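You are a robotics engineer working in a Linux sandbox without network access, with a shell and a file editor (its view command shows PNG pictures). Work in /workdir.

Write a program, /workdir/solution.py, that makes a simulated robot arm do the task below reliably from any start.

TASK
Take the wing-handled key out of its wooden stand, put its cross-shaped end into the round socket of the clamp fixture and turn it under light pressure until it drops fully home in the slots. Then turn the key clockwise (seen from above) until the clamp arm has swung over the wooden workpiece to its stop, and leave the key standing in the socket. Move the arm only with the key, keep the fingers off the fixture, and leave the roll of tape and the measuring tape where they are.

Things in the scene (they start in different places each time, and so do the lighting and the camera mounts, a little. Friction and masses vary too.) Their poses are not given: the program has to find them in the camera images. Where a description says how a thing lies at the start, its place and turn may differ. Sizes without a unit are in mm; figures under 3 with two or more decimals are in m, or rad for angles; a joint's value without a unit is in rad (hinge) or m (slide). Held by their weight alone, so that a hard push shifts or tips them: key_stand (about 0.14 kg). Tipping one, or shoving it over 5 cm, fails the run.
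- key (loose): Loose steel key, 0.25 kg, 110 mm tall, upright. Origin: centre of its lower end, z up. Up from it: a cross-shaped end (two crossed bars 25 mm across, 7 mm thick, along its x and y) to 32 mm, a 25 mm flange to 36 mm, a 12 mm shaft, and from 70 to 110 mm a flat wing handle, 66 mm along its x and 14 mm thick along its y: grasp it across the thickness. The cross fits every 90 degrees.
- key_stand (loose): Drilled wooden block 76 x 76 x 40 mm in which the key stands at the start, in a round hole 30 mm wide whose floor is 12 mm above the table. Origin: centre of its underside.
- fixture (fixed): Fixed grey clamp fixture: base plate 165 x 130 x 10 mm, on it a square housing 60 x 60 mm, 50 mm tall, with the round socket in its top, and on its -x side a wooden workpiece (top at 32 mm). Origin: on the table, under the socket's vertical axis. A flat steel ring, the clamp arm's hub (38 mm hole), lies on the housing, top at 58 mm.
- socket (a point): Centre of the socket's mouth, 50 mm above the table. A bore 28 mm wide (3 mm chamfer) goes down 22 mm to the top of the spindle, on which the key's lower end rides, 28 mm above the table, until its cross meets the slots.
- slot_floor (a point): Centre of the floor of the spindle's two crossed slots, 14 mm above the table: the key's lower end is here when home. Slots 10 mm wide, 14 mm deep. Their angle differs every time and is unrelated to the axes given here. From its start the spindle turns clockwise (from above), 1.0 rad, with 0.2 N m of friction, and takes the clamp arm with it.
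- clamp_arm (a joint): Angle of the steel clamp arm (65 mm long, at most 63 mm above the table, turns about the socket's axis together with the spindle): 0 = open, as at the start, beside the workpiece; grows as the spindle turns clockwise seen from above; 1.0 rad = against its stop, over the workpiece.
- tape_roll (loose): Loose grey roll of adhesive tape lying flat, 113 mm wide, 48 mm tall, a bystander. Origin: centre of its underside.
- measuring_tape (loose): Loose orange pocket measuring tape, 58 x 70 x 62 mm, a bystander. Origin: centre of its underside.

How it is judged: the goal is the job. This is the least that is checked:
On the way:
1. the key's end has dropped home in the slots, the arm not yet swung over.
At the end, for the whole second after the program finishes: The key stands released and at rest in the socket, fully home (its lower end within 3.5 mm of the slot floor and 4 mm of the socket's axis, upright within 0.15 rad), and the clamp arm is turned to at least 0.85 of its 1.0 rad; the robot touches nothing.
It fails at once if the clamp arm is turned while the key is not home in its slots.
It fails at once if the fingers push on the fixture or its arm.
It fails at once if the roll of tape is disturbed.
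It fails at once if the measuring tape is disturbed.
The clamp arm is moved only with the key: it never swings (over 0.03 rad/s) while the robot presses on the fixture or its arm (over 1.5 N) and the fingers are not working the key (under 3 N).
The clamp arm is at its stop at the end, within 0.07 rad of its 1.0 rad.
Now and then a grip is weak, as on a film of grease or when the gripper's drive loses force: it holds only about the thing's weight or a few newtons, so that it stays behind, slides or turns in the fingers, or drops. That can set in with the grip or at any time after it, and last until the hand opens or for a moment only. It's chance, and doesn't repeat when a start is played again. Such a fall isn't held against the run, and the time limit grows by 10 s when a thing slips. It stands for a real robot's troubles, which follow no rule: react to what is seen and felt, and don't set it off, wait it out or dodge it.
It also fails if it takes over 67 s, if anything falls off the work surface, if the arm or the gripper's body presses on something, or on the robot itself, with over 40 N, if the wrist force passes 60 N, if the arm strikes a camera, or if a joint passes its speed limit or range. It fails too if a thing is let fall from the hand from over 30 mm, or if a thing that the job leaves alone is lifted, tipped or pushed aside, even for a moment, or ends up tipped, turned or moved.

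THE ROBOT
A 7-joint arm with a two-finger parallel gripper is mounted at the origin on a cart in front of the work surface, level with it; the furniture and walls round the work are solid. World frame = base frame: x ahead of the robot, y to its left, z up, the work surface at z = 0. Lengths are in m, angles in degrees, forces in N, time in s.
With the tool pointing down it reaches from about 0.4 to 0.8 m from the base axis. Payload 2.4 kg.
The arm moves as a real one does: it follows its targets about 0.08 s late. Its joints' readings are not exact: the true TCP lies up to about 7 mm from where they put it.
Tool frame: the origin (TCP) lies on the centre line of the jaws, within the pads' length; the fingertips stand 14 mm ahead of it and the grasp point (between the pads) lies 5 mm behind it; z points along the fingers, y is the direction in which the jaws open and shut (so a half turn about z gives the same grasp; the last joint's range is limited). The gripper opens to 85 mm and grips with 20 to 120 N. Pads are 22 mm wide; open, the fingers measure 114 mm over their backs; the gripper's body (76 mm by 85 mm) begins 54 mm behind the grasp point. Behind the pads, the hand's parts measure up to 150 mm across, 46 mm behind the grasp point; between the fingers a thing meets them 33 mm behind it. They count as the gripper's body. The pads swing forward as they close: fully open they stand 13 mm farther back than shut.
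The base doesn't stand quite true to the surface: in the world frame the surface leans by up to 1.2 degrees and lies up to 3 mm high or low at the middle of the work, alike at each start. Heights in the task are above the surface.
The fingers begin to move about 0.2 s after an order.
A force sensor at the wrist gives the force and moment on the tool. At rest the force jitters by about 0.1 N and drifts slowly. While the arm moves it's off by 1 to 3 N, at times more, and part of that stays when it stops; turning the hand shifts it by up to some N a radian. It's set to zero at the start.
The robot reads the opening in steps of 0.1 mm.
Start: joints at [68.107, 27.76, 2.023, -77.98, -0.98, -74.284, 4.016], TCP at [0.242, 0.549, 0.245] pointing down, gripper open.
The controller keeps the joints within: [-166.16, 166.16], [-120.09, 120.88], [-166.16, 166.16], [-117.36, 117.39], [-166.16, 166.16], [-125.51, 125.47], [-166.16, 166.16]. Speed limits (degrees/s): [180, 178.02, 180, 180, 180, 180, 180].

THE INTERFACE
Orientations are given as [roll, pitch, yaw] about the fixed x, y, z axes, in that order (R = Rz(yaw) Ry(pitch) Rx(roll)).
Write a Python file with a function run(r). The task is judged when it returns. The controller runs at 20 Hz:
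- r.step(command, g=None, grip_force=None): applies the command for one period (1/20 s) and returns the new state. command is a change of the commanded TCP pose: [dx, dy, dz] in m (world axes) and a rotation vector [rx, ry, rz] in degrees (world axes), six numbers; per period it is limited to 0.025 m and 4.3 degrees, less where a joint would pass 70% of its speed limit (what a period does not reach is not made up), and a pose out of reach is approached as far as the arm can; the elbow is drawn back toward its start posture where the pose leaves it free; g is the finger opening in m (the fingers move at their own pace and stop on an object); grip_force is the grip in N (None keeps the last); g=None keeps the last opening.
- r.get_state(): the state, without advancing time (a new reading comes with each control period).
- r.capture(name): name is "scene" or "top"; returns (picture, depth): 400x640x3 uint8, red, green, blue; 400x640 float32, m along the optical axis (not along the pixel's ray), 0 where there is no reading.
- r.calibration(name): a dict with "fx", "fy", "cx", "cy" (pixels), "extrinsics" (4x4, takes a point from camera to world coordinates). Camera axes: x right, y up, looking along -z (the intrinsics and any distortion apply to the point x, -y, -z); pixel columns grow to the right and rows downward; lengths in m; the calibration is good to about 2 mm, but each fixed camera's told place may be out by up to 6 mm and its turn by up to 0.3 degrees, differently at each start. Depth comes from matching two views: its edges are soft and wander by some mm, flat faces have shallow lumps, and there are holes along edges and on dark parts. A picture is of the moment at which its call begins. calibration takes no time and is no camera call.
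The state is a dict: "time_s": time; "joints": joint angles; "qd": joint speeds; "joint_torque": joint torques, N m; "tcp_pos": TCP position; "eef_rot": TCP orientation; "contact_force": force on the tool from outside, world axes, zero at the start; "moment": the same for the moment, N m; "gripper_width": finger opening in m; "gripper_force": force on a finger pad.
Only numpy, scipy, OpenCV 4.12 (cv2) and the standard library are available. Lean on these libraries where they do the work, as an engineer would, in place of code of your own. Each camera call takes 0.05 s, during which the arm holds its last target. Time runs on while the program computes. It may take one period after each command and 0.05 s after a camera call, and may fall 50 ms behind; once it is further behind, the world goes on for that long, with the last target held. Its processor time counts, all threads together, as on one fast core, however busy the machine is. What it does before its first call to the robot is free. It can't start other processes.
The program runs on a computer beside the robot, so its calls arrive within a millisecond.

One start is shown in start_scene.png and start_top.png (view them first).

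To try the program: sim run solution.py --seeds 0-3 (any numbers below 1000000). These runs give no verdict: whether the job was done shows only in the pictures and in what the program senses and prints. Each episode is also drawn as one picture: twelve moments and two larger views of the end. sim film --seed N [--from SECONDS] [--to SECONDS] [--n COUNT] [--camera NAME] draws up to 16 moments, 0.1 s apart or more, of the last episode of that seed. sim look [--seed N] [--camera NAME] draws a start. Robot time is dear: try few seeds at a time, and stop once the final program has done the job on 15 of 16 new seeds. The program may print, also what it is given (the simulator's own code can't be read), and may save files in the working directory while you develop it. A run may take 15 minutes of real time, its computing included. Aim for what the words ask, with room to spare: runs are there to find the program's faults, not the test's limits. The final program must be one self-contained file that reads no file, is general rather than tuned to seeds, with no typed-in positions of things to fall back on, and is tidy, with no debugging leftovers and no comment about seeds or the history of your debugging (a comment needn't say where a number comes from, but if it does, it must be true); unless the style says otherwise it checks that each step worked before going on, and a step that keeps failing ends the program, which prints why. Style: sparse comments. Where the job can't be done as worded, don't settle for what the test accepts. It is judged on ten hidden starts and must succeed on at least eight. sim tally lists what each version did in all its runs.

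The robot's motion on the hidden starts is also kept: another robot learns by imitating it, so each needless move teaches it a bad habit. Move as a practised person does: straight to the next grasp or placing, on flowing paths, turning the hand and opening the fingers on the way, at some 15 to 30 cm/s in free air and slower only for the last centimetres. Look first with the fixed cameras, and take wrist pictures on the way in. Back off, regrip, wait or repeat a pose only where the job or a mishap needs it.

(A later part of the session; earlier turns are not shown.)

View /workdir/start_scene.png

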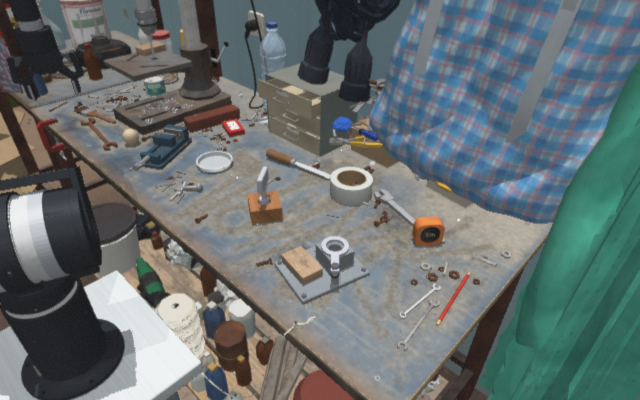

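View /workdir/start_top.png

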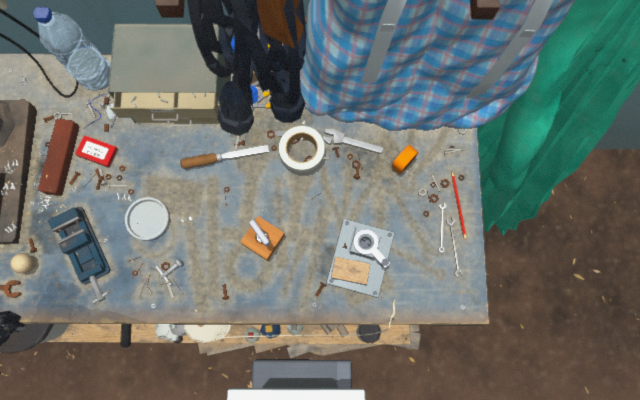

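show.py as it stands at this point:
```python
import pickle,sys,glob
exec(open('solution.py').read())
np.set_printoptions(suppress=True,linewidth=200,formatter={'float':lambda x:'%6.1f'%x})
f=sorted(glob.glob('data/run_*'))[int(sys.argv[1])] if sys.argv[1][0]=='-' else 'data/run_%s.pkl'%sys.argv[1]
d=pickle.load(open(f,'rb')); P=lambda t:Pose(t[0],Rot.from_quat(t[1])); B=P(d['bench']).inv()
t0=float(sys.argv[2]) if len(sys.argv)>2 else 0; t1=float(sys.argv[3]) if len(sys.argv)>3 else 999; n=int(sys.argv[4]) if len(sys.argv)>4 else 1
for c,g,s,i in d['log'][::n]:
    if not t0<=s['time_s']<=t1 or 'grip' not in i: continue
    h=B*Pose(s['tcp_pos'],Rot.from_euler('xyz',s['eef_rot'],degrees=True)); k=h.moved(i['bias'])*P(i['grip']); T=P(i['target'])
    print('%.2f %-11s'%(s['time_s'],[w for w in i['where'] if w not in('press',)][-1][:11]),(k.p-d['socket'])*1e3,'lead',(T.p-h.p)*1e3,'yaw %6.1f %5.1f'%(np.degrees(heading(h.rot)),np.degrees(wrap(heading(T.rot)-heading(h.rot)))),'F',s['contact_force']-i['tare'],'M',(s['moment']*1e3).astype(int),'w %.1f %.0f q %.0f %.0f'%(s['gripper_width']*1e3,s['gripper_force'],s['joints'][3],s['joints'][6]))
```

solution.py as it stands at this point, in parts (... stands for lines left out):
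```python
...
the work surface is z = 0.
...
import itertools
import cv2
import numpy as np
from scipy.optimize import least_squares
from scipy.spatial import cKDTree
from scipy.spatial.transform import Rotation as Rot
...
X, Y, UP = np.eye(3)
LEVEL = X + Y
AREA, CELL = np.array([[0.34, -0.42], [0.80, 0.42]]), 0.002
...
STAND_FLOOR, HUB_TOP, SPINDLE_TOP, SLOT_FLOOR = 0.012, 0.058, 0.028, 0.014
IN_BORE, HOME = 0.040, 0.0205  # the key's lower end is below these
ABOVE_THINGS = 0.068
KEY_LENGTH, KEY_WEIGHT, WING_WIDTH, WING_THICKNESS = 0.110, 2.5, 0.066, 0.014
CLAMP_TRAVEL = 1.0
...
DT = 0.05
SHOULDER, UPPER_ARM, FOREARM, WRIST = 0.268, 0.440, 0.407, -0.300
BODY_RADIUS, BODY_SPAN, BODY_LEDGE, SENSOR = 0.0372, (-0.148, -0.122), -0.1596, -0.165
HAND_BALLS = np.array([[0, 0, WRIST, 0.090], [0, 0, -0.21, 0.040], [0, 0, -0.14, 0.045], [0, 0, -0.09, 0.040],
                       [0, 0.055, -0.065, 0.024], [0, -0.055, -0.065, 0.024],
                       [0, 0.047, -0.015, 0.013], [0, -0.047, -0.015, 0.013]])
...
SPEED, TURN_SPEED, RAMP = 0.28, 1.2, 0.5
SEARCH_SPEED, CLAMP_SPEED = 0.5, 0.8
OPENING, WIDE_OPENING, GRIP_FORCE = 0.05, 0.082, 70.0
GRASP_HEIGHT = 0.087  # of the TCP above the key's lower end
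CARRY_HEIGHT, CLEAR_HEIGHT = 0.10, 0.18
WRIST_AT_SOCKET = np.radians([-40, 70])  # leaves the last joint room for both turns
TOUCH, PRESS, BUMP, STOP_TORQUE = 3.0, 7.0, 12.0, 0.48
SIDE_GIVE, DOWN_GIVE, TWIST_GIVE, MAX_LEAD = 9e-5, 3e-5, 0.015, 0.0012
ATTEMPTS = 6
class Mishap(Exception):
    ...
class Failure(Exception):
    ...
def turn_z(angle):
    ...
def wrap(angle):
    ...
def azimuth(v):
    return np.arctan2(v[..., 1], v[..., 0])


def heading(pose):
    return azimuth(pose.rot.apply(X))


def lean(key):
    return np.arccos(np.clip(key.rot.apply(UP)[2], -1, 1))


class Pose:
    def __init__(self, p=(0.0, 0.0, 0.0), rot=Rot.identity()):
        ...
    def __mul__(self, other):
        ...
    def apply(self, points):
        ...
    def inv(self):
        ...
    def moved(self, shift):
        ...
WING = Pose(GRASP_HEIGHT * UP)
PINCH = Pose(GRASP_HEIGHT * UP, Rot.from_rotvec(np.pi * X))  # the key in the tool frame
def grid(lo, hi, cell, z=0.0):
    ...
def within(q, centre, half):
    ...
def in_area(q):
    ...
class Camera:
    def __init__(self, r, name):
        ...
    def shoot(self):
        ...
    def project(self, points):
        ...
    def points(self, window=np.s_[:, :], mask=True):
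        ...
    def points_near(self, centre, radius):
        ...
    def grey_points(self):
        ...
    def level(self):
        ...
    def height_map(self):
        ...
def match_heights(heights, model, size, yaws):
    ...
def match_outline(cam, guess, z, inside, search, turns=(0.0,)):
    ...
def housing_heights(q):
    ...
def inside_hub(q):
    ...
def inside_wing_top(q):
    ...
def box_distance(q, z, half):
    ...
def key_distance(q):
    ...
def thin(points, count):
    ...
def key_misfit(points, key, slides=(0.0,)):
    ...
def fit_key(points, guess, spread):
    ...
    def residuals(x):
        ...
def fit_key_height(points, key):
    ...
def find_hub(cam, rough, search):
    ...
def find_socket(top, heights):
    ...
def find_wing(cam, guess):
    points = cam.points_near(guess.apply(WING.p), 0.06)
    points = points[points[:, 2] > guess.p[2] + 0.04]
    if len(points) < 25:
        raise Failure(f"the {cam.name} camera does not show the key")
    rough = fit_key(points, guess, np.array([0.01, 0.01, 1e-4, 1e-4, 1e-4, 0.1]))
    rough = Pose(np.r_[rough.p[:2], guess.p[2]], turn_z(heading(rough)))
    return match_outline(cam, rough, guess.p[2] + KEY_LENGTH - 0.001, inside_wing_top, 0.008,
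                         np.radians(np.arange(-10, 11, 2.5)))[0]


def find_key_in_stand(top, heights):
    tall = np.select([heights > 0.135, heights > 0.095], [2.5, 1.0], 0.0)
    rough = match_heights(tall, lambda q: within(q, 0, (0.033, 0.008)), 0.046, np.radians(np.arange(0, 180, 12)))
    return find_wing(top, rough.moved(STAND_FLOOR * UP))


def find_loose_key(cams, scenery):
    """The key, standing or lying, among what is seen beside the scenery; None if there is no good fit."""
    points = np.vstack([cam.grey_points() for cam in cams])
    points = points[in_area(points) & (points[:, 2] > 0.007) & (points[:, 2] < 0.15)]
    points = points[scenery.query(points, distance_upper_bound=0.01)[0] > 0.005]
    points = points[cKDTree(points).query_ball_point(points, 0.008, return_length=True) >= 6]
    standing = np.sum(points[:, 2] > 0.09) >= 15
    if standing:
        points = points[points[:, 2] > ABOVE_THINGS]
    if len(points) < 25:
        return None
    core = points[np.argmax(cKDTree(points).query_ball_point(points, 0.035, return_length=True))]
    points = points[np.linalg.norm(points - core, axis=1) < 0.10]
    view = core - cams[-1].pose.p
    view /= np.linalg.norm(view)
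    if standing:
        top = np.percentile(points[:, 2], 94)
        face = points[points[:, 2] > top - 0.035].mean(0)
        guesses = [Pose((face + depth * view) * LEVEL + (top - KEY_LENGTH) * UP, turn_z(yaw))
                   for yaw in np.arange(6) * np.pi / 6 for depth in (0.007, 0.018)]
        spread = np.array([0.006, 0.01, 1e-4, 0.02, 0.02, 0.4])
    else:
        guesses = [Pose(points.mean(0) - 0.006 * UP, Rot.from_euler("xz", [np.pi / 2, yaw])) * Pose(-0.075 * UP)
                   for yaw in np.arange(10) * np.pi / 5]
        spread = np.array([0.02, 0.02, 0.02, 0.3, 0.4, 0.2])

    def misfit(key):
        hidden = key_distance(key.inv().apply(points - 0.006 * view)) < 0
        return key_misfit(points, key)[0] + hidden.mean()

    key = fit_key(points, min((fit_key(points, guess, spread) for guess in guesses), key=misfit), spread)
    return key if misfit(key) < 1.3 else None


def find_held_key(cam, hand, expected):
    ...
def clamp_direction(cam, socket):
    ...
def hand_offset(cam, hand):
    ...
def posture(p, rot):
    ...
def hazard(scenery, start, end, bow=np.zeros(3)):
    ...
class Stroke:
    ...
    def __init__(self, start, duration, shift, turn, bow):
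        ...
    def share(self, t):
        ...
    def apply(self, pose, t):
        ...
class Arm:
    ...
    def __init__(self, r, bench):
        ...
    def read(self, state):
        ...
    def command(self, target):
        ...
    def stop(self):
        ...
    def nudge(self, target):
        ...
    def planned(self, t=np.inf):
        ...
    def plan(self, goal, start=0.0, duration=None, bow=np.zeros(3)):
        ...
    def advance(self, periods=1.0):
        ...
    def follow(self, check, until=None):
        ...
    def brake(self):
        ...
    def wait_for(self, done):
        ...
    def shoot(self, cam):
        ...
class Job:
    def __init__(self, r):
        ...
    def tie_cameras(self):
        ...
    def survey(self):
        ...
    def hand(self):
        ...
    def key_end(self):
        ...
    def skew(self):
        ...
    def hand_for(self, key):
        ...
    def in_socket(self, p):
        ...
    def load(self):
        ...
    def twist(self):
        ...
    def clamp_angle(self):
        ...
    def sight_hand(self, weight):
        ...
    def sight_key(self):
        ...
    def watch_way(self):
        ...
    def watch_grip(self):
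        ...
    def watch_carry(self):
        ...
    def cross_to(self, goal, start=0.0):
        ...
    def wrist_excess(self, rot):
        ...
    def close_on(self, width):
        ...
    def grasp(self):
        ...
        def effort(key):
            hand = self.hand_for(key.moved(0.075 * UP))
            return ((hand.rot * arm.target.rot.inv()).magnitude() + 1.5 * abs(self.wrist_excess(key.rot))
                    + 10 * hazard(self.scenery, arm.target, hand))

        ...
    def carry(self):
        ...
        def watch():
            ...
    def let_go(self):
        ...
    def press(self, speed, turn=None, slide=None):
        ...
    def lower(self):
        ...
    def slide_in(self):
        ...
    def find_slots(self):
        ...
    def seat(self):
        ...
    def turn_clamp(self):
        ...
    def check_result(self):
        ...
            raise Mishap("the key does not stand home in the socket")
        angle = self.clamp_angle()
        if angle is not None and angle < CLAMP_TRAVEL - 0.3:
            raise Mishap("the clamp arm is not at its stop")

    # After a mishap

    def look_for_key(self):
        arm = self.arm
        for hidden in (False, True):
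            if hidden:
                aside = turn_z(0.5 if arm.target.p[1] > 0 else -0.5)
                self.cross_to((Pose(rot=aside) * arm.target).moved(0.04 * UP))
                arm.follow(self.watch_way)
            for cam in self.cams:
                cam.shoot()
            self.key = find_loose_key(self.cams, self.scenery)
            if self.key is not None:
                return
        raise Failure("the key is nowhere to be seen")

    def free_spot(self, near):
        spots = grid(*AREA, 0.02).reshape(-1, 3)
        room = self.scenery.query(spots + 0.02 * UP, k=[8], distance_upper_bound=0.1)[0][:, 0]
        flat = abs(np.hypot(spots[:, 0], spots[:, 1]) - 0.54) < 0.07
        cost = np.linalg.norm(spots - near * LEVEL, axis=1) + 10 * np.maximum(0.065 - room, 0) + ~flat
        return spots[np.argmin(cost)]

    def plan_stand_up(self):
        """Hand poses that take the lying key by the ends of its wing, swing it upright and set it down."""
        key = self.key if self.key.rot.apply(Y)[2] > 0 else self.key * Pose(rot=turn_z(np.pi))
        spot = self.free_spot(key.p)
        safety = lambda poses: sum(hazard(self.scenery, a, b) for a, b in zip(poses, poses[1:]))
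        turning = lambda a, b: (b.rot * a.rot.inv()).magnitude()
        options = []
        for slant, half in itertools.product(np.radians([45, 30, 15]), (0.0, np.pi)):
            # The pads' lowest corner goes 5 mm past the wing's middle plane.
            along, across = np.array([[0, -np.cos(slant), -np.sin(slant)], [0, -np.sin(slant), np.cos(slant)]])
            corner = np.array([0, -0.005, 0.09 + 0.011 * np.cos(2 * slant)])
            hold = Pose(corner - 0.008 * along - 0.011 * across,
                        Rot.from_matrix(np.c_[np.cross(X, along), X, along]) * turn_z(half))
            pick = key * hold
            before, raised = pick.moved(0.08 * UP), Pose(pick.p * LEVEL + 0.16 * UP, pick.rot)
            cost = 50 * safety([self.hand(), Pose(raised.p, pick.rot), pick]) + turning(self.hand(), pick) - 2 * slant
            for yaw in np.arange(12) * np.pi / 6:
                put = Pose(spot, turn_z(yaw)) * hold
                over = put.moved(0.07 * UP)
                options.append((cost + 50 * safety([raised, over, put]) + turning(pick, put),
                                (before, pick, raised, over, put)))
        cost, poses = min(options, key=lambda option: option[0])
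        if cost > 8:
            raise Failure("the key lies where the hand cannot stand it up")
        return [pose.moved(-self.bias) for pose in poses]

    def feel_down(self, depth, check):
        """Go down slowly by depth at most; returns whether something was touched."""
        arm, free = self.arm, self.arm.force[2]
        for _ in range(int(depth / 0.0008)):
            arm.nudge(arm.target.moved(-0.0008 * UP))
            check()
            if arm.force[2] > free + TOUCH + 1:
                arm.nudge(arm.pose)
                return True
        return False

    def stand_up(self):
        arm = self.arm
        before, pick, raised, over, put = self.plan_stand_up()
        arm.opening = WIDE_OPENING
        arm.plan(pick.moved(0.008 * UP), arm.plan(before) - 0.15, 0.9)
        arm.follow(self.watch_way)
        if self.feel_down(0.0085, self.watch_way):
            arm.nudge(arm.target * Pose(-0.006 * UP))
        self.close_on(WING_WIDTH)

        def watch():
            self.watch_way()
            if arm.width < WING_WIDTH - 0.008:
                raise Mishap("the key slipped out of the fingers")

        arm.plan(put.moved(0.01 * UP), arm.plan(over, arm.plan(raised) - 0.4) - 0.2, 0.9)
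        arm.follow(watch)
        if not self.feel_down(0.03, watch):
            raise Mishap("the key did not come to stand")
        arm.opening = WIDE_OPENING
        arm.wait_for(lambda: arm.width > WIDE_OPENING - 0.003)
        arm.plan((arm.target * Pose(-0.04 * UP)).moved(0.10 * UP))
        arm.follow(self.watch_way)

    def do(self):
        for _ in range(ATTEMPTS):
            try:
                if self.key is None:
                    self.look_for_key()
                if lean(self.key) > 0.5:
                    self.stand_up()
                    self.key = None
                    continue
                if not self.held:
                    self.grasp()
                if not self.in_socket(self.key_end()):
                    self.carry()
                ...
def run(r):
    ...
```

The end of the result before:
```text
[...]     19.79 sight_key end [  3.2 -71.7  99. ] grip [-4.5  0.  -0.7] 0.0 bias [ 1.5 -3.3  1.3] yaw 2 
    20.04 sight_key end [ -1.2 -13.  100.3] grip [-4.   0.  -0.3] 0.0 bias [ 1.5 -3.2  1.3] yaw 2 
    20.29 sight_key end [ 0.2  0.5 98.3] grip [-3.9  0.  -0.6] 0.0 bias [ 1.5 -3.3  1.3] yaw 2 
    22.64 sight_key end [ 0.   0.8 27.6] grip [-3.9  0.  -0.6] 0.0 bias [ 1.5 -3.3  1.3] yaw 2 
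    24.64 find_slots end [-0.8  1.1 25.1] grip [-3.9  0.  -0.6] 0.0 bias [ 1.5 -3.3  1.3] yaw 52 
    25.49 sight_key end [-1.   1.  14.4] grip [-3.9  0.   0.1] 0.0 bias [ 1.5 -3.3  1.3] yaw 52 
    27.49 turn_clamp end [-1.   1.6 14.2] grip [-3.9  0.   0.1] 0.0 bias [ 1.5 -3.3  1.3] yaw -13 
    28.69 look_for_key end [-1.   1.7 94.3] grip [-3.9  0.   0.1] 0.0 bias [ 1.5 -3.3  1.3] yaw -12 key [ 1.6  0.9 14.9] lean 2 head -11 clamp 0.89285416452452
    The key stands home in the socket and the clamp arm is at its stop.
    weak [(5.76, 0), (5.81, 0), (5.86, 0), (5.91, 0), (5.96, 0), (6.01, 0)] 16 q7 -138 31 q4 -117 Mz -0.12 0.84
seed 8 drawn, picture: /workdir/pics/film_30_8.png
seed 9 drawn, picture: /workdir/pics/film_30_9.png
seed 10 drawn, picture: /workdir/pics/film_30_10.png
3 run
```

```bash
cd /workdir; sim film --seed 10 --from 5.5 --to 18.5 --n 16; sim film --seed 8 --from 4.3 --to 6.9 --n 12
```

```text
picture: /workdir/pics/part_0_10.png
picture: /workdir/pics/part_1_8.png
```

View /workdir/pics/part_0_10.png

View /workdir/pics/part_1_8.png

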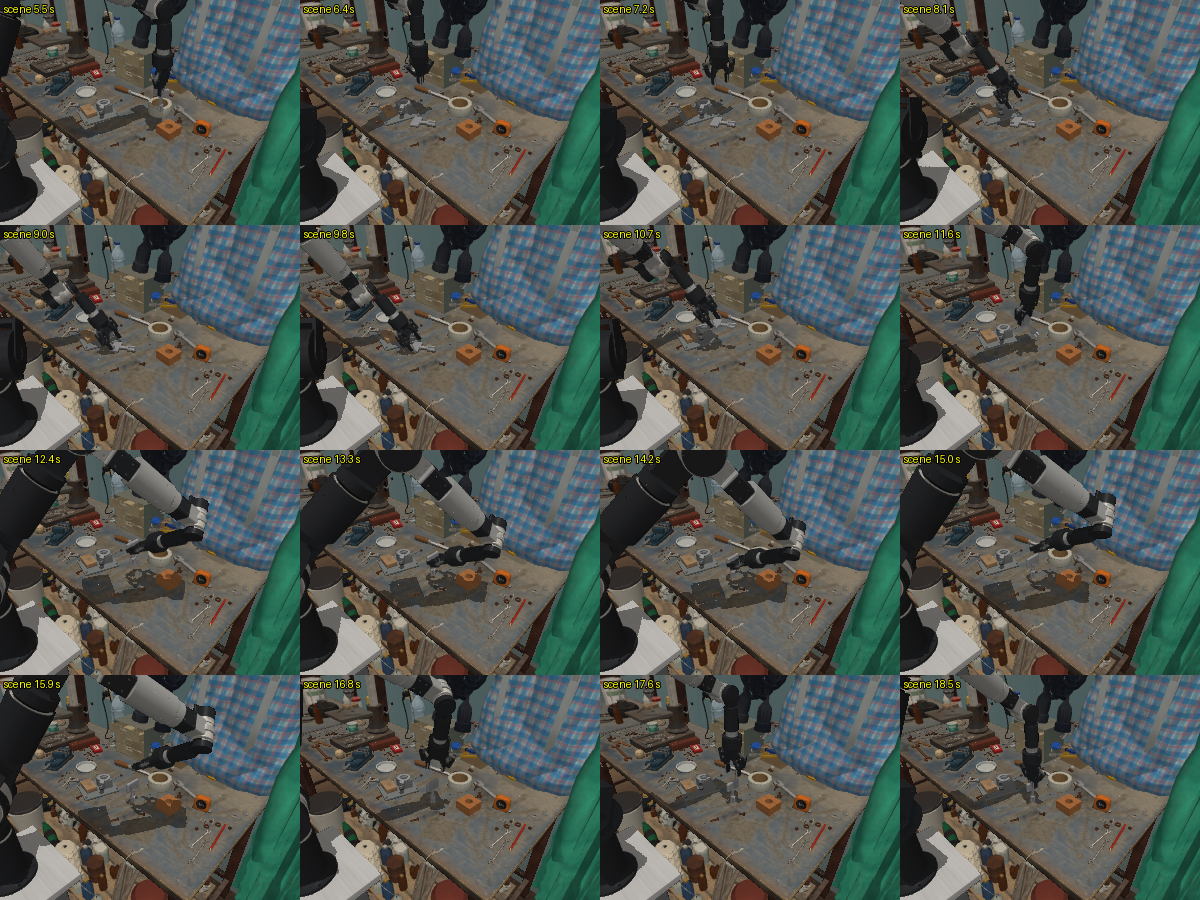

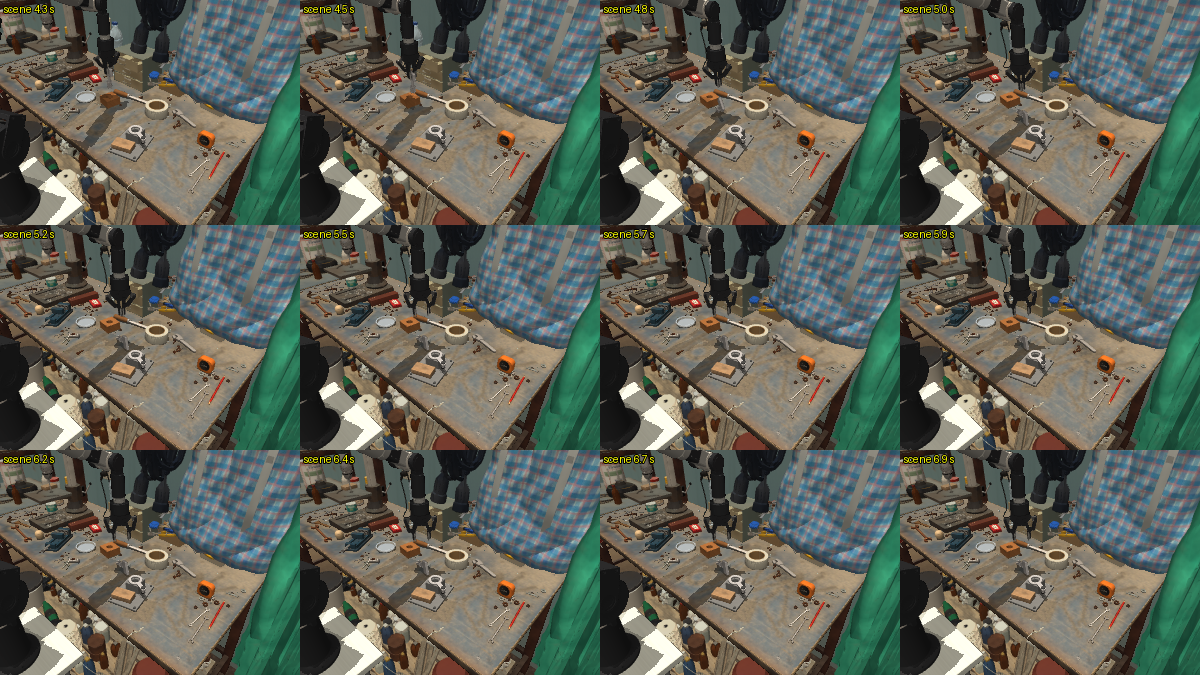

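```bash
cd /workdir; python3 - <<'E'
s=open('solution.py').read()
s=s.replace('''        guesses = [Pose(points.mean(0) - 0.006 * UP, Rot.from_euler("xz", [np.pi / 2, yaw])) * Pose(-0.075 * UP)
                   for yaw in np.arange(10) * np.pi / 5]
''','''        guesses = [Pose(points.mean(0) + 0.008 * view, Rot.from_euler("zxz", [roll, np.pi / 2, yaw])) * Pose(-0.075 * UP)
                   for yaw in np.arange(10) * np.pi / 5 for roll in (0.0, np.pi / 2)]
''')
a=s.index("    def plan_stand_up"); b=s.index("    def feel_down")
s=s[:a]+'''    def plan_stand_up(self, key, corner_height, fingertips):
        """Hand poses that take a lying key, its y up, at a slant across its x, swing it upright and set it down."""
        spot = self.free_spot(key.p)

        def risk(*poses):
            return sum(hazard(self.scenery, a, b) for a, b in zip(poses, poses[1:]))

        options = []
        for slant, half in itertools.product(np.radians([45, 30, 15]), (0.0, np.pi)):
            along, across = np.array([[0, -np.cos(slant), -np.sin(slant)], [0, -np.sin(slant), np.cos(slant)]])
            pad_corner = np.array([0, corner_height, 0.09 + 0.011 * np.cos(2 * slant)])
            hold = Pose(pad_corner - fingertips * along - 0.011 * across,
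                        Rot.from_matrix(np.c_[np.cross(X, along), X, along]) * turn_z(half))
            pick = key * hold
            raised = Pose(pick.p * LEVEL + 0.16 * UP, pick.rot)
            way_in = risk(self.hand(), raised, pick)
            for yaw in np.arange(12) * np.pi / 6:
                put = Pose(spot, turn_z(yaw)) * hold
                over = put.moved(0.07 * UP)
                danger = way_in + risk(raised, over, put)
                effort = turning(self.hand(), pick) + turning(pick, put) - 2 * slant
                options.append((50 * danger + effort, danger, (raised, pick, over, put)))
        _, danger, poses = min(options, key=lambda option: option[0])
        if danger > 0.15:
            raise Failure("the key lies where the hand cannot stand it up")
        return [pose.moved(-self.bias) for pose in poses]

'''+s[b:]
a=s.index("    def stand_up"); b=s.index("    def do(")
s=s[:a]+'''    def stand_up(self):
        arm = self.arm
        quarters = max(range(4), key=lambda n: (self.key.rot * turn_z(n * np.pi / 2)).apply(Y)[2])
        key = self.key * Pose(rot=turn_z(quarters * np.pi / 2))
        if quarters % 2:  # on the wing's edge
            width, opening, poses = WING_THICKNESS, OPENING, self.plan_stand_up(key, 0.004, 0.014)
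        else:
            width, opening, poses = WING_WIDTH, WIDE_OPENING, self.plan_stand_up(key, -0.005, 0.008)
        raised, pick, over, put = poses
        arm.opening = opening
        arm.plan(pick.moved(0.008 * UP), arm.plan(raised) - 0.25, 1.2)
        arm.follow(self.watch_way)
        if self.feel_down(0.0085, self.watch_way):
            arm.nudge(arm.target * Pose(-0.006 * UP))
        self.close_on(width)

        def watch():
            self.watch_way()
            if arm.width < width - 0.005:
                raise Mishap("the key slipped out of the fingers")

        swung = arm.plan(over, arm.plan(raised) - 0.4)
        arm.plan(put.moved(0.01 * UP), swung - 0.2, 0.9)
        arm.follow(watch)
        if not self.feel_down(0.03, watch):
            raise Mishap("the key did not come to stand")
        arm.opening = opening
        arm.wait_for(lambda: arm.width > width + 0.012)
        arm.plan((arm.target * Pose(-0.04 * UP)).moved(0.10 * UP))
        arm.follow(self.watch_way)

'''+s[b:]
s=s.replace('''def lean(key):''','''def turning(a, b):
    return (b.rot * a.rot.inv()).magnitude()


def lean(key):''')
s=s.replace('''            return ((hand.rot * arm.target.rot.inv()).magnitude() + 1.5 * abs(self.wrist_excess(key.rot))
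''','''            return (turning(arm.target, hand) + 1.5 * abs(self.wrist_excess(key.rot))
''')
open('solution.py','w').write(s)
E
python3 t6.py data/run_*; python3 show.py 2168768272 6.8 16.5 3 | cut -c1-38,72-170
```

View /workdir/o.png

```text
data/run_2168767864.pkl [484.5 -70.5   0. ]
210 [518.2  14.3   7.3] [554.8 111.6  75.4] 78.79227495409917
   [ 58.6 186.6  24.7] 80.00324477412917 71.3045921252682
data/run_2168768272.pkl [504.  161.5   0. ]
960 [448.6 -28.    7. ] [534.   87.5  28.2] 66.70689240695879
   [  26.8 -184.5   15.7] 94.91148362137587 -150.48573055445044
274 [484.1 -26.   68.4] [541.  -15.7 116. ] 37.91156130788799
   [  16.  -175.1    1.1] 1.5429808026581588 1.6215717795821714
281 [473.7 148.1  68.8] [526.9 171.2 130.1] 49.33879156841313
   [ 1.6  0.9 14.9] 1.9113665876348578 -10.669063422631679
data/run_2168770004.pkl [565.5 170.5   0. ]
512 [542.4 -64.    7.1] [603.6  40.9  28.7] 64.99275091546436
   [  21.5 -236.6   14.3] 94.52676443708793 -173.7205113760402
260 [ 548.9 -107.3   68.1] [607.7 -92.6 116.1] 45.529843363833415
   [  20.6 -268.8    0.3] 1.2520433833502538 0.9174186847316753
273 [533.4 150.6  69.5] [588.2 181.6 127.8] 49.67940063577367
   [ 1.  -2.7 12.8] 1.5053644683866974 -24.875201043028227
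Traceback (most recent call last):
  File "/workdir/show.py", line 10, in <module>
    print('%.2f %-11s'%(s['time_s'],[w for w in i['where'] if w not in('press',)][-1][:11]),(k.p-d['socket'])*1e3,'lead',(T.p-h.p)*1e3,'yaw %6.1f %5.1f'%(np.degrees(heading(h.rot)),np.degrees(wrap(heading(T.rot)-heading(h.rot)))),'F',s['contact_force']-i['tare'],'M',(s['moment']*1e3).astype(int),'w %.1f %.0f q %.0f %.0f'%(s['gripper_width']*1e3,s['gripper_force'],s['joints'][3],s['joints'][6]))
                                                                                                                                                                     ~~~~~~~^^^^^^^
  File "<string>", line 68, in heading
AttributeError: 'scipy.spatial.transform._rotation.Rotation' object has no attribute 'rot'
```

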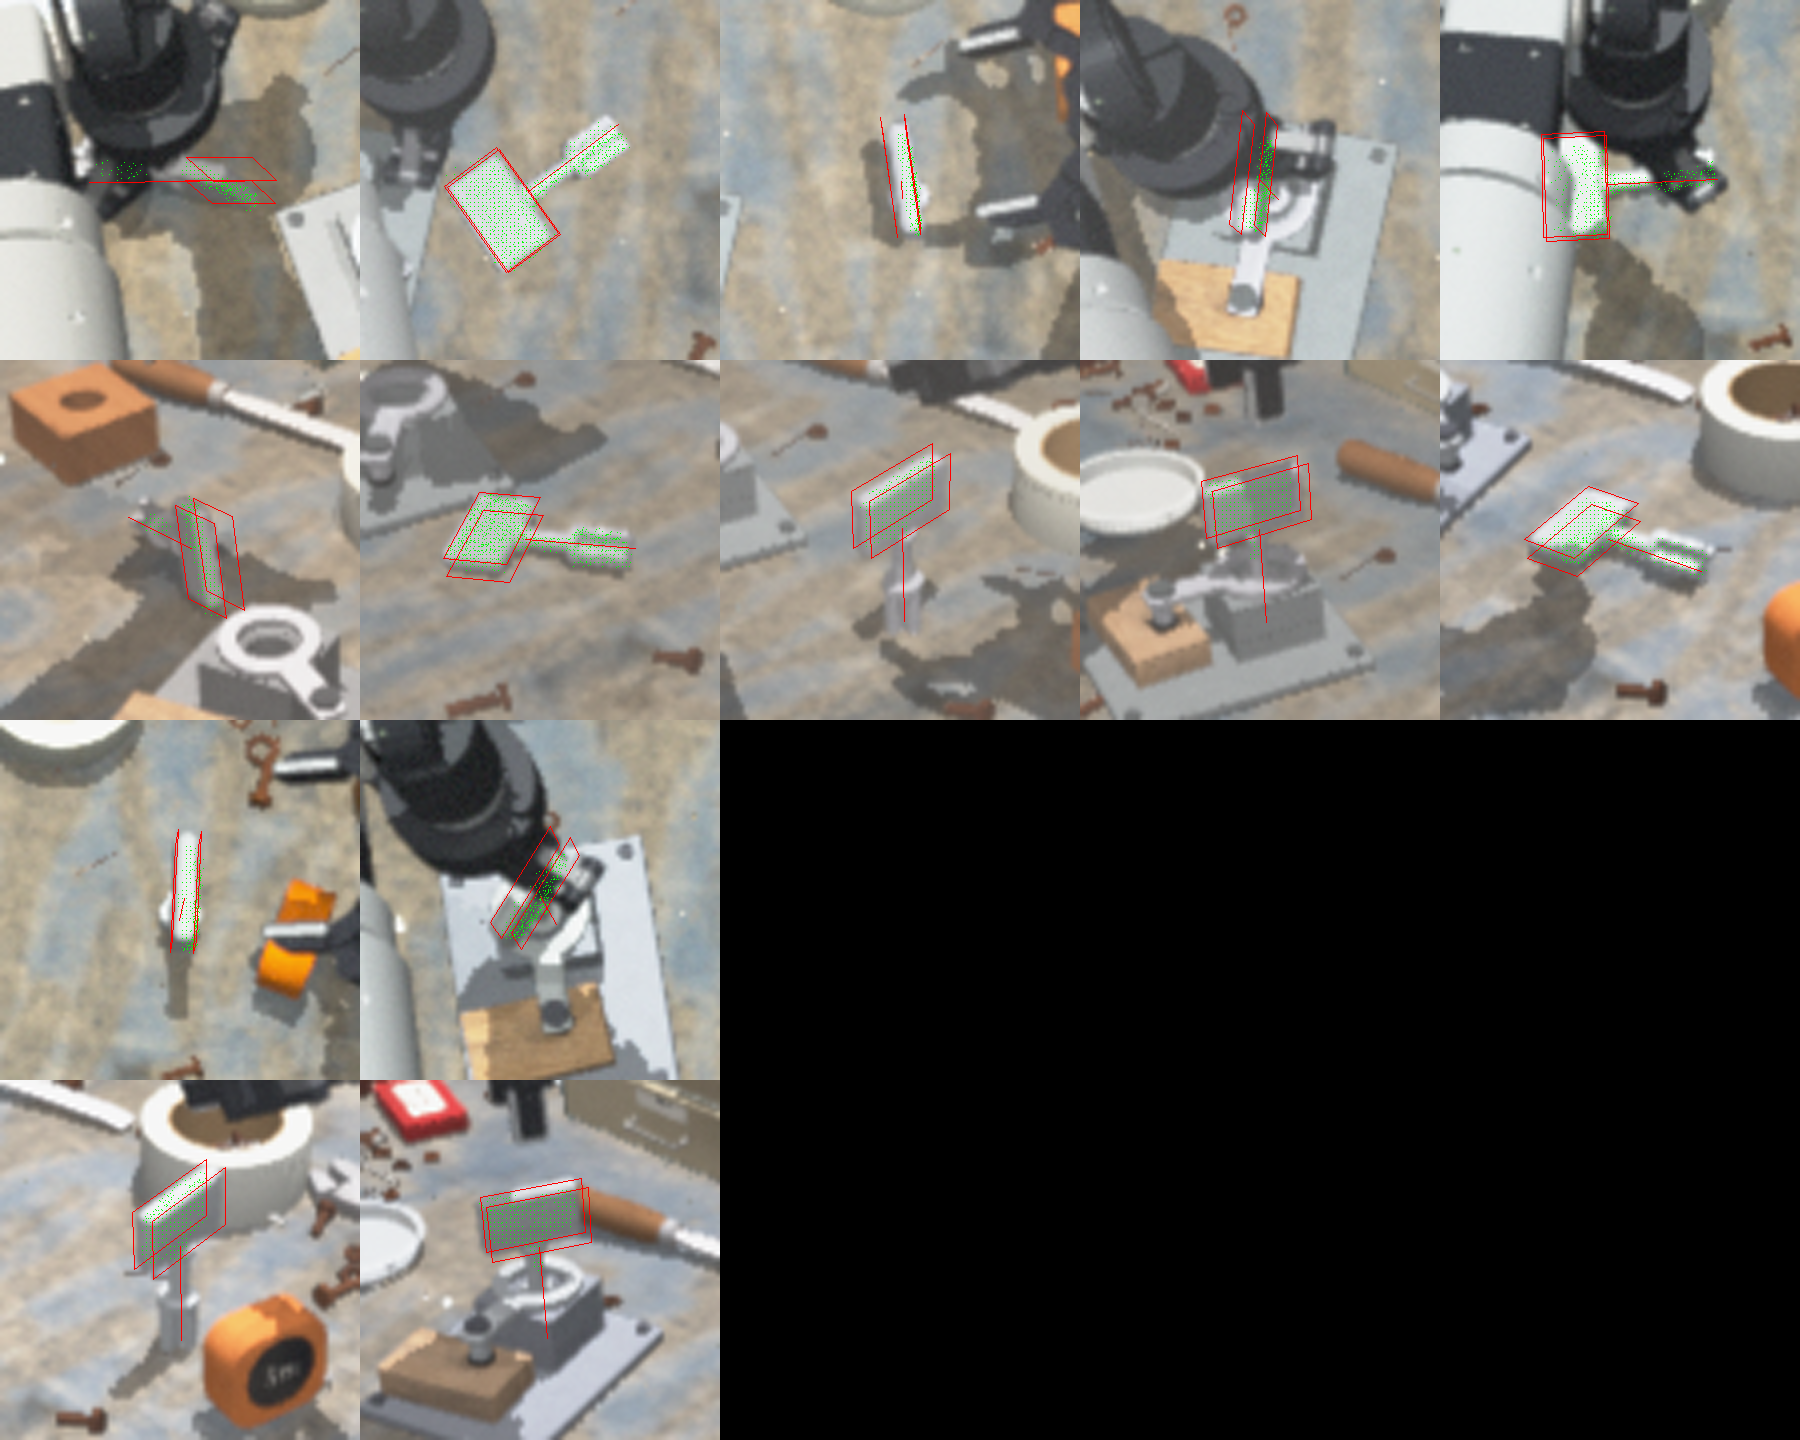

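```bash
cd /workdir; sed -i 's/heading(h.rot)/heading(h)/g; s/heading(T.rot)/heading(T)/g' show.py; python3 show.py 2168768272 6.8 16.5 4 | cut -c1-38,72-190; python3 - <<'E'
s=open('solution.py').read()
s=s.replace('''def find_loose_key(cams, scenery):
    """The key, standing or lying, among what is seen beside the scenery; None if there is no good fit."""''','''def find_loose_key(cams, scenery, least_lying):
    """The key, standing or lying, among what is seen beside the scenery; None if too little fits."""''')
s=s.replace('''    if len(points) < 25:
        return None
    core =''','''    if len(points) < (25 if standing else least_lying):
        return None
    core =''')
a=s.index("    def look_for_key"); b=s.index("    def free_spot")
s=s[:a]+'''    def look(self, least_lying):
        for cam in self.cams:
            cam.shoot()
        return find_loose_key(self.cams, self.scenery, least_lying)

    def look_for_key(self):
        arm = self.arm
        self.key = self.look(450)
        if self.key is None:
            aside = turn_z(azimuth(arm.target.p) + 0.5)
            self.cross_to(Pose(aside.apply([0.5, 0.0, 0.22]), aside * PINCH.rot))
            arm.follow(self.watch_way)
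            self.key = self.look(60)
        if self.key is None:
            raise Failure("the key is nowhere to be seen")

'''+s[b:]
s=s.replace("Pose(aside.apply([0.5, 0.0, 0.22]), aside * PINCH.rot)","Pose(aside.apply([0.5, 0.0, 0.22]), turn_z(0.5) * arm.target.rot)")
open('solution.py','w').write(s)
E
sed -i 's/j.scenery)/j.scenery,60)/g' t6.py t4.py; mv data/run_* old/; python3 mkdev.py hB.py; sim run dev.py --seeds 8-8 | grep -v sight_key;  sim run dev.py --seeds 15-17 | grep -v sight_key
```

```text
7.19 stand_up    [  25.8  -93.7  100.0   75.3   0.4 F [   0.0    0.3    2.1] M [10  2  3] w 50.0 0 q -93 -67
7.39 stand_up    [  24.2  -99.5   93.2   78.5   2.5 F [   0.1    0.0    2.7] M [-19  -6  -4] w 70.1 0 q -95 -67
7.59 stand_up    [  18.9 -111.3   76.0   87.2   3.5 F [   0.2    0.6    2.9] M [109  25  -7] w 82.0 0 q -100 -67
7.79 stand_up    [  13.8 -125.2   55.9   97.5   3.6 F [  -0.1   -0.0    2.6] M [196  84   0] w 82.0 0 q -106 -65
7.99 stand_up    [  10.6 -137.4   37.7  108.1   3.3 F [   0.2   -1.2    2.4] M [283 144 -13] w 82.0 0 q -112 -61
8.19 stand_up    [   7.7 -144.8   25.0  116.0   1.0 F [  -1.0    0.6    1.9] M [349 214 -21] w 82.0 0 q -116 -58
8.39 stand_up    [   9.0 -146.5   21.5  117.7  -0.3 F [  -0.1    0.0    2.8] M [306 183 -22] w 82.0 0 q -117 -58
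8.59 stand_up    [  10.3 -146.7    4.6  117.4   0.1 F [  -0.1   -0.4    3.4] M [318 184 -10] w 82.0 0 q -117 -58
8.79 stand_up    [   9.5 -147.9  -26.7  117.5  -0.0 F [   0.0   -0.8    1.3] M [326 194 -10] w 82.0 0 q -117 -56
8.99 stand_up    [   8.4 -148.7  -46.9  117.6  -0.1 F [  -0.1    0.0    1.9] M [337 208 -30] w 82.0 0 q -117 -55
9.19 feel_down   [   8.5 -148.5  -48.9  117.4   0.1 F [   0.3   -0.3    2.4] M [308 210  -3] w 82.0 0 q -117 -55
9.39 feel_down   [   8.8 -148.1  -52.0  117.4   0.0 F [   0.1   -0.5    2.3] M [317 196 -13] w 82.0 0 q -117 -55
9.59 feel_down   [   8.9 -148.1  -55.4  117.5   0.0 F [   0.2   -0.3    2.2] M [329 199 -22] w 82.0 0 q -117 -55
9.79 close_on    [   8.9 -148.2  -56.6  117.5  -0.0 F [   0.2   -0.3    2.4] M [321 188 -21] w 82.0 0 q -116 -55
9.99 stand_up    [   9.6 -148.6  -55.4  117.4   0.0 F [  -0.6   -0.2    6.6] M [-45 165 -84] w 62.9 75 q -116 -56
10.19 stand_up    [   8.4 -148.4  -52.w  117.6  -0.2 F [   0.0   -0.1   -2.0] M [712 439   0] w 62.8 77 q -116 -57
10.39 stand_up    [   7.9 -149.9  -19.w  117.6  -0.1 F [   1.6   -0.4   -1.8] M [658 420 -11] w 62.8 77 q -116 -60
10.59 stand_up    [   8.8 -149.7   36.w  117.3   0.1 F [  -0.0   -0.2   -0.7] M [594 374 -16] w 62.8 77 q -115 -64
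10.79 stand_up    [   9.1 -147.3   76.w  117.1  -0.5 F [  -0.4    0.4    0.8] M [588 347  -5] w 62.8 77 q -113 -69
10.99 stand_up    [   6.5 -144.1   81.w  115.1  -1.5 F [   0.4    0.8   -1.1] M [514 328   0] w 62.8 77 q -111 -77
11.19 stand_up    [   4.7 -138.9   76.w  111.6  -1.3 F [   0.4   -0.0   -0.6] M [253 247 -12] w 62.8 77 q -109 -93
11.39 stand_up    [   4.4 -132.4   75.w  108.4  -1.0 F [  -0.0    0.2   -0.5] M [-16 163 -11] w 62.8 77 q -105 -110
11.59 stand_up    [   5.0 -125.7   78.w  105.5  -1.0 F [   0.5   -0.5    0.1] M [-266   90   -1] w 62.8 77 q -101 -123
11.79 stand_up    [   6.6 -119.7   84.w  102.4  -1.1 F [   0.1    0.7   -0.5] M [-529   57   -1] w 62.8 77 q -96 -131
11.99 stand_up    [   9.4 -115.4   95.w   98.7  -1.5 F [   0.2   -0.2   -0.7] M [-769   17  -12] w 62.8 77 q -92 -134
12.19 stand_up    [  13.5 -114.5  107.w   93.8  -1.5 F [   0.7   -0.5   -0.7] M [-981    0  -32] w 62.8 77 q -89 -135
12.39 stand_up    [  15.8 -115.1  113.w   90.2  -0.1 F [  -0.1    0.2   -0.8] M [-1088    22    15] w 62.8 77 q -88 -135
12.59 stand_up    [  17.7 -113.2  110.w   90.5  -0.5 F [   0.2    0.4    0.3] M [-966    0  -26] w 62.8 77 q -88 -135
12.79 stand_up    [  16.6 -112.7   85.w   90.2  -0.2 F [   0.8    0.6   -0.4] M [-1069     0     1] w 62.8 77 q -88 -137
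12.99 stand_up    [  15.8 -112.9   62.w   89.8   0.2 F [   0.5    0.4   -1.3] M [-1106     0     4] w 62.8 77 q -89 -138
13.19 stand_up    [  16.1 -113.2   56.w   90.0   0.0 F [   0.0    0.6   -0.5] M [-1048   -19   -25] w 62.8 77 q -89 -138
13.39 feel_down   [  16.4 -113.4   55.w   90.1  -0.1 F [   0.0    0.4   -0.4] M [-1032    -6   -14] w 62.8 77 q -89 -138
13.59 feel_down   [  16.4 -113.4   52.w   90.1  -0.1 F [   0.1    0.2   -0.6] M [-1050    15   -13] w 62.8 77 q -89 -138
13.79 feel_down   [  16.2 -113.3   48.w   90.0  -0.0 F [  -0.1    0.3   -0.7] M [-1054    -2    -3] w 62.8 77 q -89 -137
13.99 feel_down   [  16.1 -112.8   46.w   90.0   0.0 F [  -0.3   -0.1    4.2] M [-346   -7    5] w 62.8 78 q -89 -137
14.19 stand_up    [  16.2 -112.6   46.w   89.9   0.1 F [  -0.1   -0.4    4.1] M [-404   -8   -5] w 62.8 78 q -90 -137
14.39 stand_up    [  16.2 -112.6   46.w   90.0   0.1 F [  -0.1    0.5    2.3] M [-579   -2    0] w 82.0 0 q -90 -137
14.59 stand_up    [  16.1 -114.1   51.w   89.8   0.2 F [   0.5    0.5    1.1] M [-593   -4  -24] w 82.0 0 q -90 -136
14.79 stand_up    [  15.2 -123.0   83.w   89.7   0.3 F [  -1.2    0.8    0.3] M [-582   22   15] w 82.0 0 q -89 -134
14.99 stand_up    [  16.2 -137.9  133.w   90.1  -0.1 F [  -0.0    0.3    2.4] M [-529    3    2] w 82.0 0 q -87 -131
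15.19 stand_up    [  16.8 -146.9  163.w   90.3  -0.3 F [  -0.2    0.5    3.0] M [-523   15    0] w 82.0 0 q -86 -128
15.64 grasp       [  16.2 -147.4  166.w   89.9  -0.3 F [  -0.1    0.3    2.1] M [-557    0   -6] w 82.0 0 q -86 -128
15.84 grasp       [  18.3 -147.5  162.w   85.8  -3.3 F [   0.5    0.2    1.9] M [-576   18  -13] w 69.6 0 q -87 -126
16.04 grasp       [  23.8 -148.3  152.w   72.8  -4.8 F [   0.6   -0.0    2.4] M [-541   60    4] w 50.0 0 q -91 -119
16.24 grasp       [  30.0 -149.6  138.w   58.8  -4.0 F [   0.6    0.2    2.9] M [-453  113    1] w 50.0 0 q -96 -108
16.44 grasp       [  33.5 -153.3  124.w   47.3  -3.4 F [   0.1    0.5    2.8] M [-385  142    7] w 50.0 0 q -100 -95
seed 8: ran (30.4 s, 0.85 s of it while the program computed)
  peaks (forces smoothed over 0.04 s; joint_speed as a share of its limit): {'wrist_N': 13.27, 'joint_speed': 0.51}
  printed:
    log 2171047118
    3.48 grasp end [120.9 302.2  12. ] grip [0. 0. 0.] 0.0 bias [ 3.1 -5.8  0.7] yaw 83 
    drop at 0.97 0.3254869262634355
    Mishap: the key slipped out of the fingers
    7.16 look_for_key end [-72.  352.6 134.7] grip [0. 0. 0.] 0.0 bias [ 3.1 -5.8  0.7] yaw 82 key [ 81.6 193.4  12.8] lean 76 head 69 clamp 0.04377616875972823
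    15.74 stand_up end [110.7 160.4 160.1] grip [0. 0. 0.] 0.0 bias [ 3.1 -5.8  0.7] yaw 60 
    15.93 look_for_key end [110.7 160.4 160.1] grip [0. 0. 0.] 0.0 bias [ 3.1 -5.8  0.7] yaw 60 key [118.1 172.5   2. ] lean 2 head 60 clamp 0.05917076130121135
    18.07 grasp end [119.7 170.7   1.8] grip [0. 0. 0.] 0.0 bias [ 2.2 -7.1  1.1] yaw 60 
    24.77 find_slots end [-0.   0.6 27.3] grip [-0.3  0.  -0.5] 0.0 bias [ 0.3 -6.1  1.3] yaw 104 
    27.93 turn_clamp end [ 0.3  1.4 15.1] grip [-0.3  0.  -1.2] 0.0 bias [ 0.3 -6.1  1.3] yaw 38 
    29.05 look_for_key end [ 0.1  1.7 92.8] grip [-0.3  0.  -1.2] 0.0 bias [ 0.3 -6.1  1.3] yaw 39 key [-1.8  5.  14.7] lean 2 head 41 clamp 0.9085141239224352
    The key stands home in the socket and the clamp arm is at its stop.
    weak [(4.53, 0), (4.58, 0), (4.62, 0), (4.67, 0), (4.72, 0), (4.78, 0)] 19 q7 -111 4 q4 -107 Mz -0.12 0.77
seed 8 drawn, picture: /workdir/pics/film_31_8.png
1 run
seed 15: ran (28.63 s, 0.98 s of it while the program computed)
  peaks (forces smoothed over 0.04 s; joint_speed as a share of its limit): {'wrist_N': 9.19, 'joint_speed': 0.63}
  printed:
    log 2172160744
    3.48 grasp end [-114.5  401.3   12.4] grip [0. 0. 0.] 0.0 bias [ 2.7 -5.2 -0.5] yaw -52 
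    drop at 0.9 0.4173415149479762
    Mishap: the key slipped out of the fingers
    5.84 look_for_key end [-49.6 176.8 100.3] grip [0. 0. 0.] 0.0 bias [ 2.7 -5.2 -0.5] yaw -52 key [-81.5 218.3  13.1] lean 93 head 4 clamp -0.004972047591324191
    14.83 stand_up end [-109.9  280.7  152.7] grip [0. 0. 0.] 0.0 bias [ 2.7 -5.2 -0.5] yaw -90 
    15.03 look_for_key end [-109.9  280.7  152.7] grip [0. 0. 0.] 0.0 bias [ 2.7 -5.2 -0.5] yaw -90 key [-109.7  312.9   -0.6] lean 1 head 1 clamp 0.0058833856574844745
    17.93 grasp end [-108.8  312.8    0.1] grip [0. 0. 0.] 0.0 bias [ 0.3 -4.4 -1.3] yaw 1 
    23.23 find_slots end [ 0.4  0.8 27.2] grip [-2.4 -0.   0. ] 0.0 bias [-0.7 -4.9 -0.7] yaw 19 
    26.18 turn_clamp end [ 0.5  1.7 15.9] grip [-2.4 -0.   0.8] 0.0 bias [-0.7 -4.9 -0.7] yaw -46 
    27.33 look_for_key end [ 0.3  1.2 95.2] grip [-2.4 -0.   0.8] 0.0 bias [-0.7 -4.9 -0.7] yaw -46 key [ 2.8  2.  12.8] lean 2 head 138 clamp 0.8901101934030331
    The key stands home in the socket and the clamp arm is at its stop.
    weak [(4.68, 0), (4.73, 0), (4.78, 0), (4.83, 0), (4.88, 0), (4.93, 0)] 16 q7 -34 147 q4 -110 Mz -0.23 0.66
seed 16: ran (15.12 s, 1.97 s of it while the program computed)
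  peaks (forces smoothed over 0.04 s; joint_speed as a share of its limit): {'wrist_N': 34.25, 'joint_speed': 0.28}
  printed:
    log 2172160770
    4.45 grasp end [ -17.4 -273.5   12.3] grip [0. 0. 0.] 0.0 bias [-1.3 -5.9 -0.2] yaw 68 
    drop at 0.9 0.27409667508468494
    Mishap: the key slipped out of the fingers
    6.80 look_for_key end [ -2.7 -54.1 101.2] grip [0. 0. 0.] 0.0 bias [-1.3 -5.9 -0.2] yaw 58 key [ -57.9 -185.7   15. ] lean 93 head 150 clamp -0.0369086928285598
    9.04 stand_up end [ -48.1 -169.   -12.7] grip [0. 0. 0.] 0.0 bias [-1.3 -5.9 -0.2] yaw 60 
    Mishap: the hand met something on its way
    10.41 look_for_key end [ -47.2 -165.9  123. ] grip [0. 0. 0.] 0.0 bias [-1.3 -5.9 -0.2] yaw 60 key [ -56.4 -186.2   13.6] lean 93 head 150 clamp -0.004436270082421423
    12.13 stand_up end [ -49.4 -164.7  -22. ] grip [0. 0. 0.] 0.0 bias [-1.3 -5.9 -0.2] yaw 64 
    Mishap: the hand met something on its way
    13.56 look_for_key end [ -49.4 -164.1  121.9] grip [0. 0. 0.] 0.0 bias [-1.3 -5.9 -0.2] yaw 64 key [ -57.4 -186.1   14.6] lean 93 head 148 clamp 0.06753842279630007
    13.82 stand_up end [ -49.4 -164.1  121.9] grip [0. 0. 0.] 0.0 bias [-1.3 -5.9 -0.2] yaw 64 
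    Giving up: the key lies where the hand cannot stand it up
    weak [(4.75, 41), (4.8, 39), (4.85, 39), (4.9, 39), (4.95, 39), (5.0, 39)] 23 q7 -81 4 q4 -104 Mz -0.70 0.53
seed 17: ran (8.17 s, 1.12 s of it while the program computed)
  peaks (forces smoothed over 0.04 s; joint_speed as a share of its limit): {'wrist_N': 7.43, 'joint_speed': 0.24}
  printed:
    log 2172160788
    3.88 grasp end [-57.5 227.2  12.5] grip [0. 0. 0.] 0.0 bias [-2.6 -0.3  0.6] yaw 27 
    drop at 0.9 0.23436666502638043
    Mishap: the key slipped out of the fingers
    6.22 look_for_key end [  1.9  24.6 102.4] grip [10.3  0.   1.9] -4.1 bias [-7.1  9.9  0.8] yaw 17 key [ 5.9 95.1 15. ] lean 94 head 80 clamp -0.0049294321900297255
    6.87 stand_up end [  1.9  24.6 102.4] grip [10.3  0.   1.9] -4.1 bias [-7.1  9.9  0.8] yaw 17 
    Giving up: the key lies where the hand cannot stand it up
    weak [(5.03, 0), (5.08, 0), (5.13, 0), (5.18, 0), (5.23, 0), (5.33, 0)] 10 q7 -44 4 q4 -109 Mz -0.01 0.04
seed 15 drawn, picture: /workdir/pics/film_34_15.png
seed 16 drawn, picture: /workdir/pics/film_34_16.png
seed 17 drawn, picture: /workdir/pics/film_34_17.png
3 run
```

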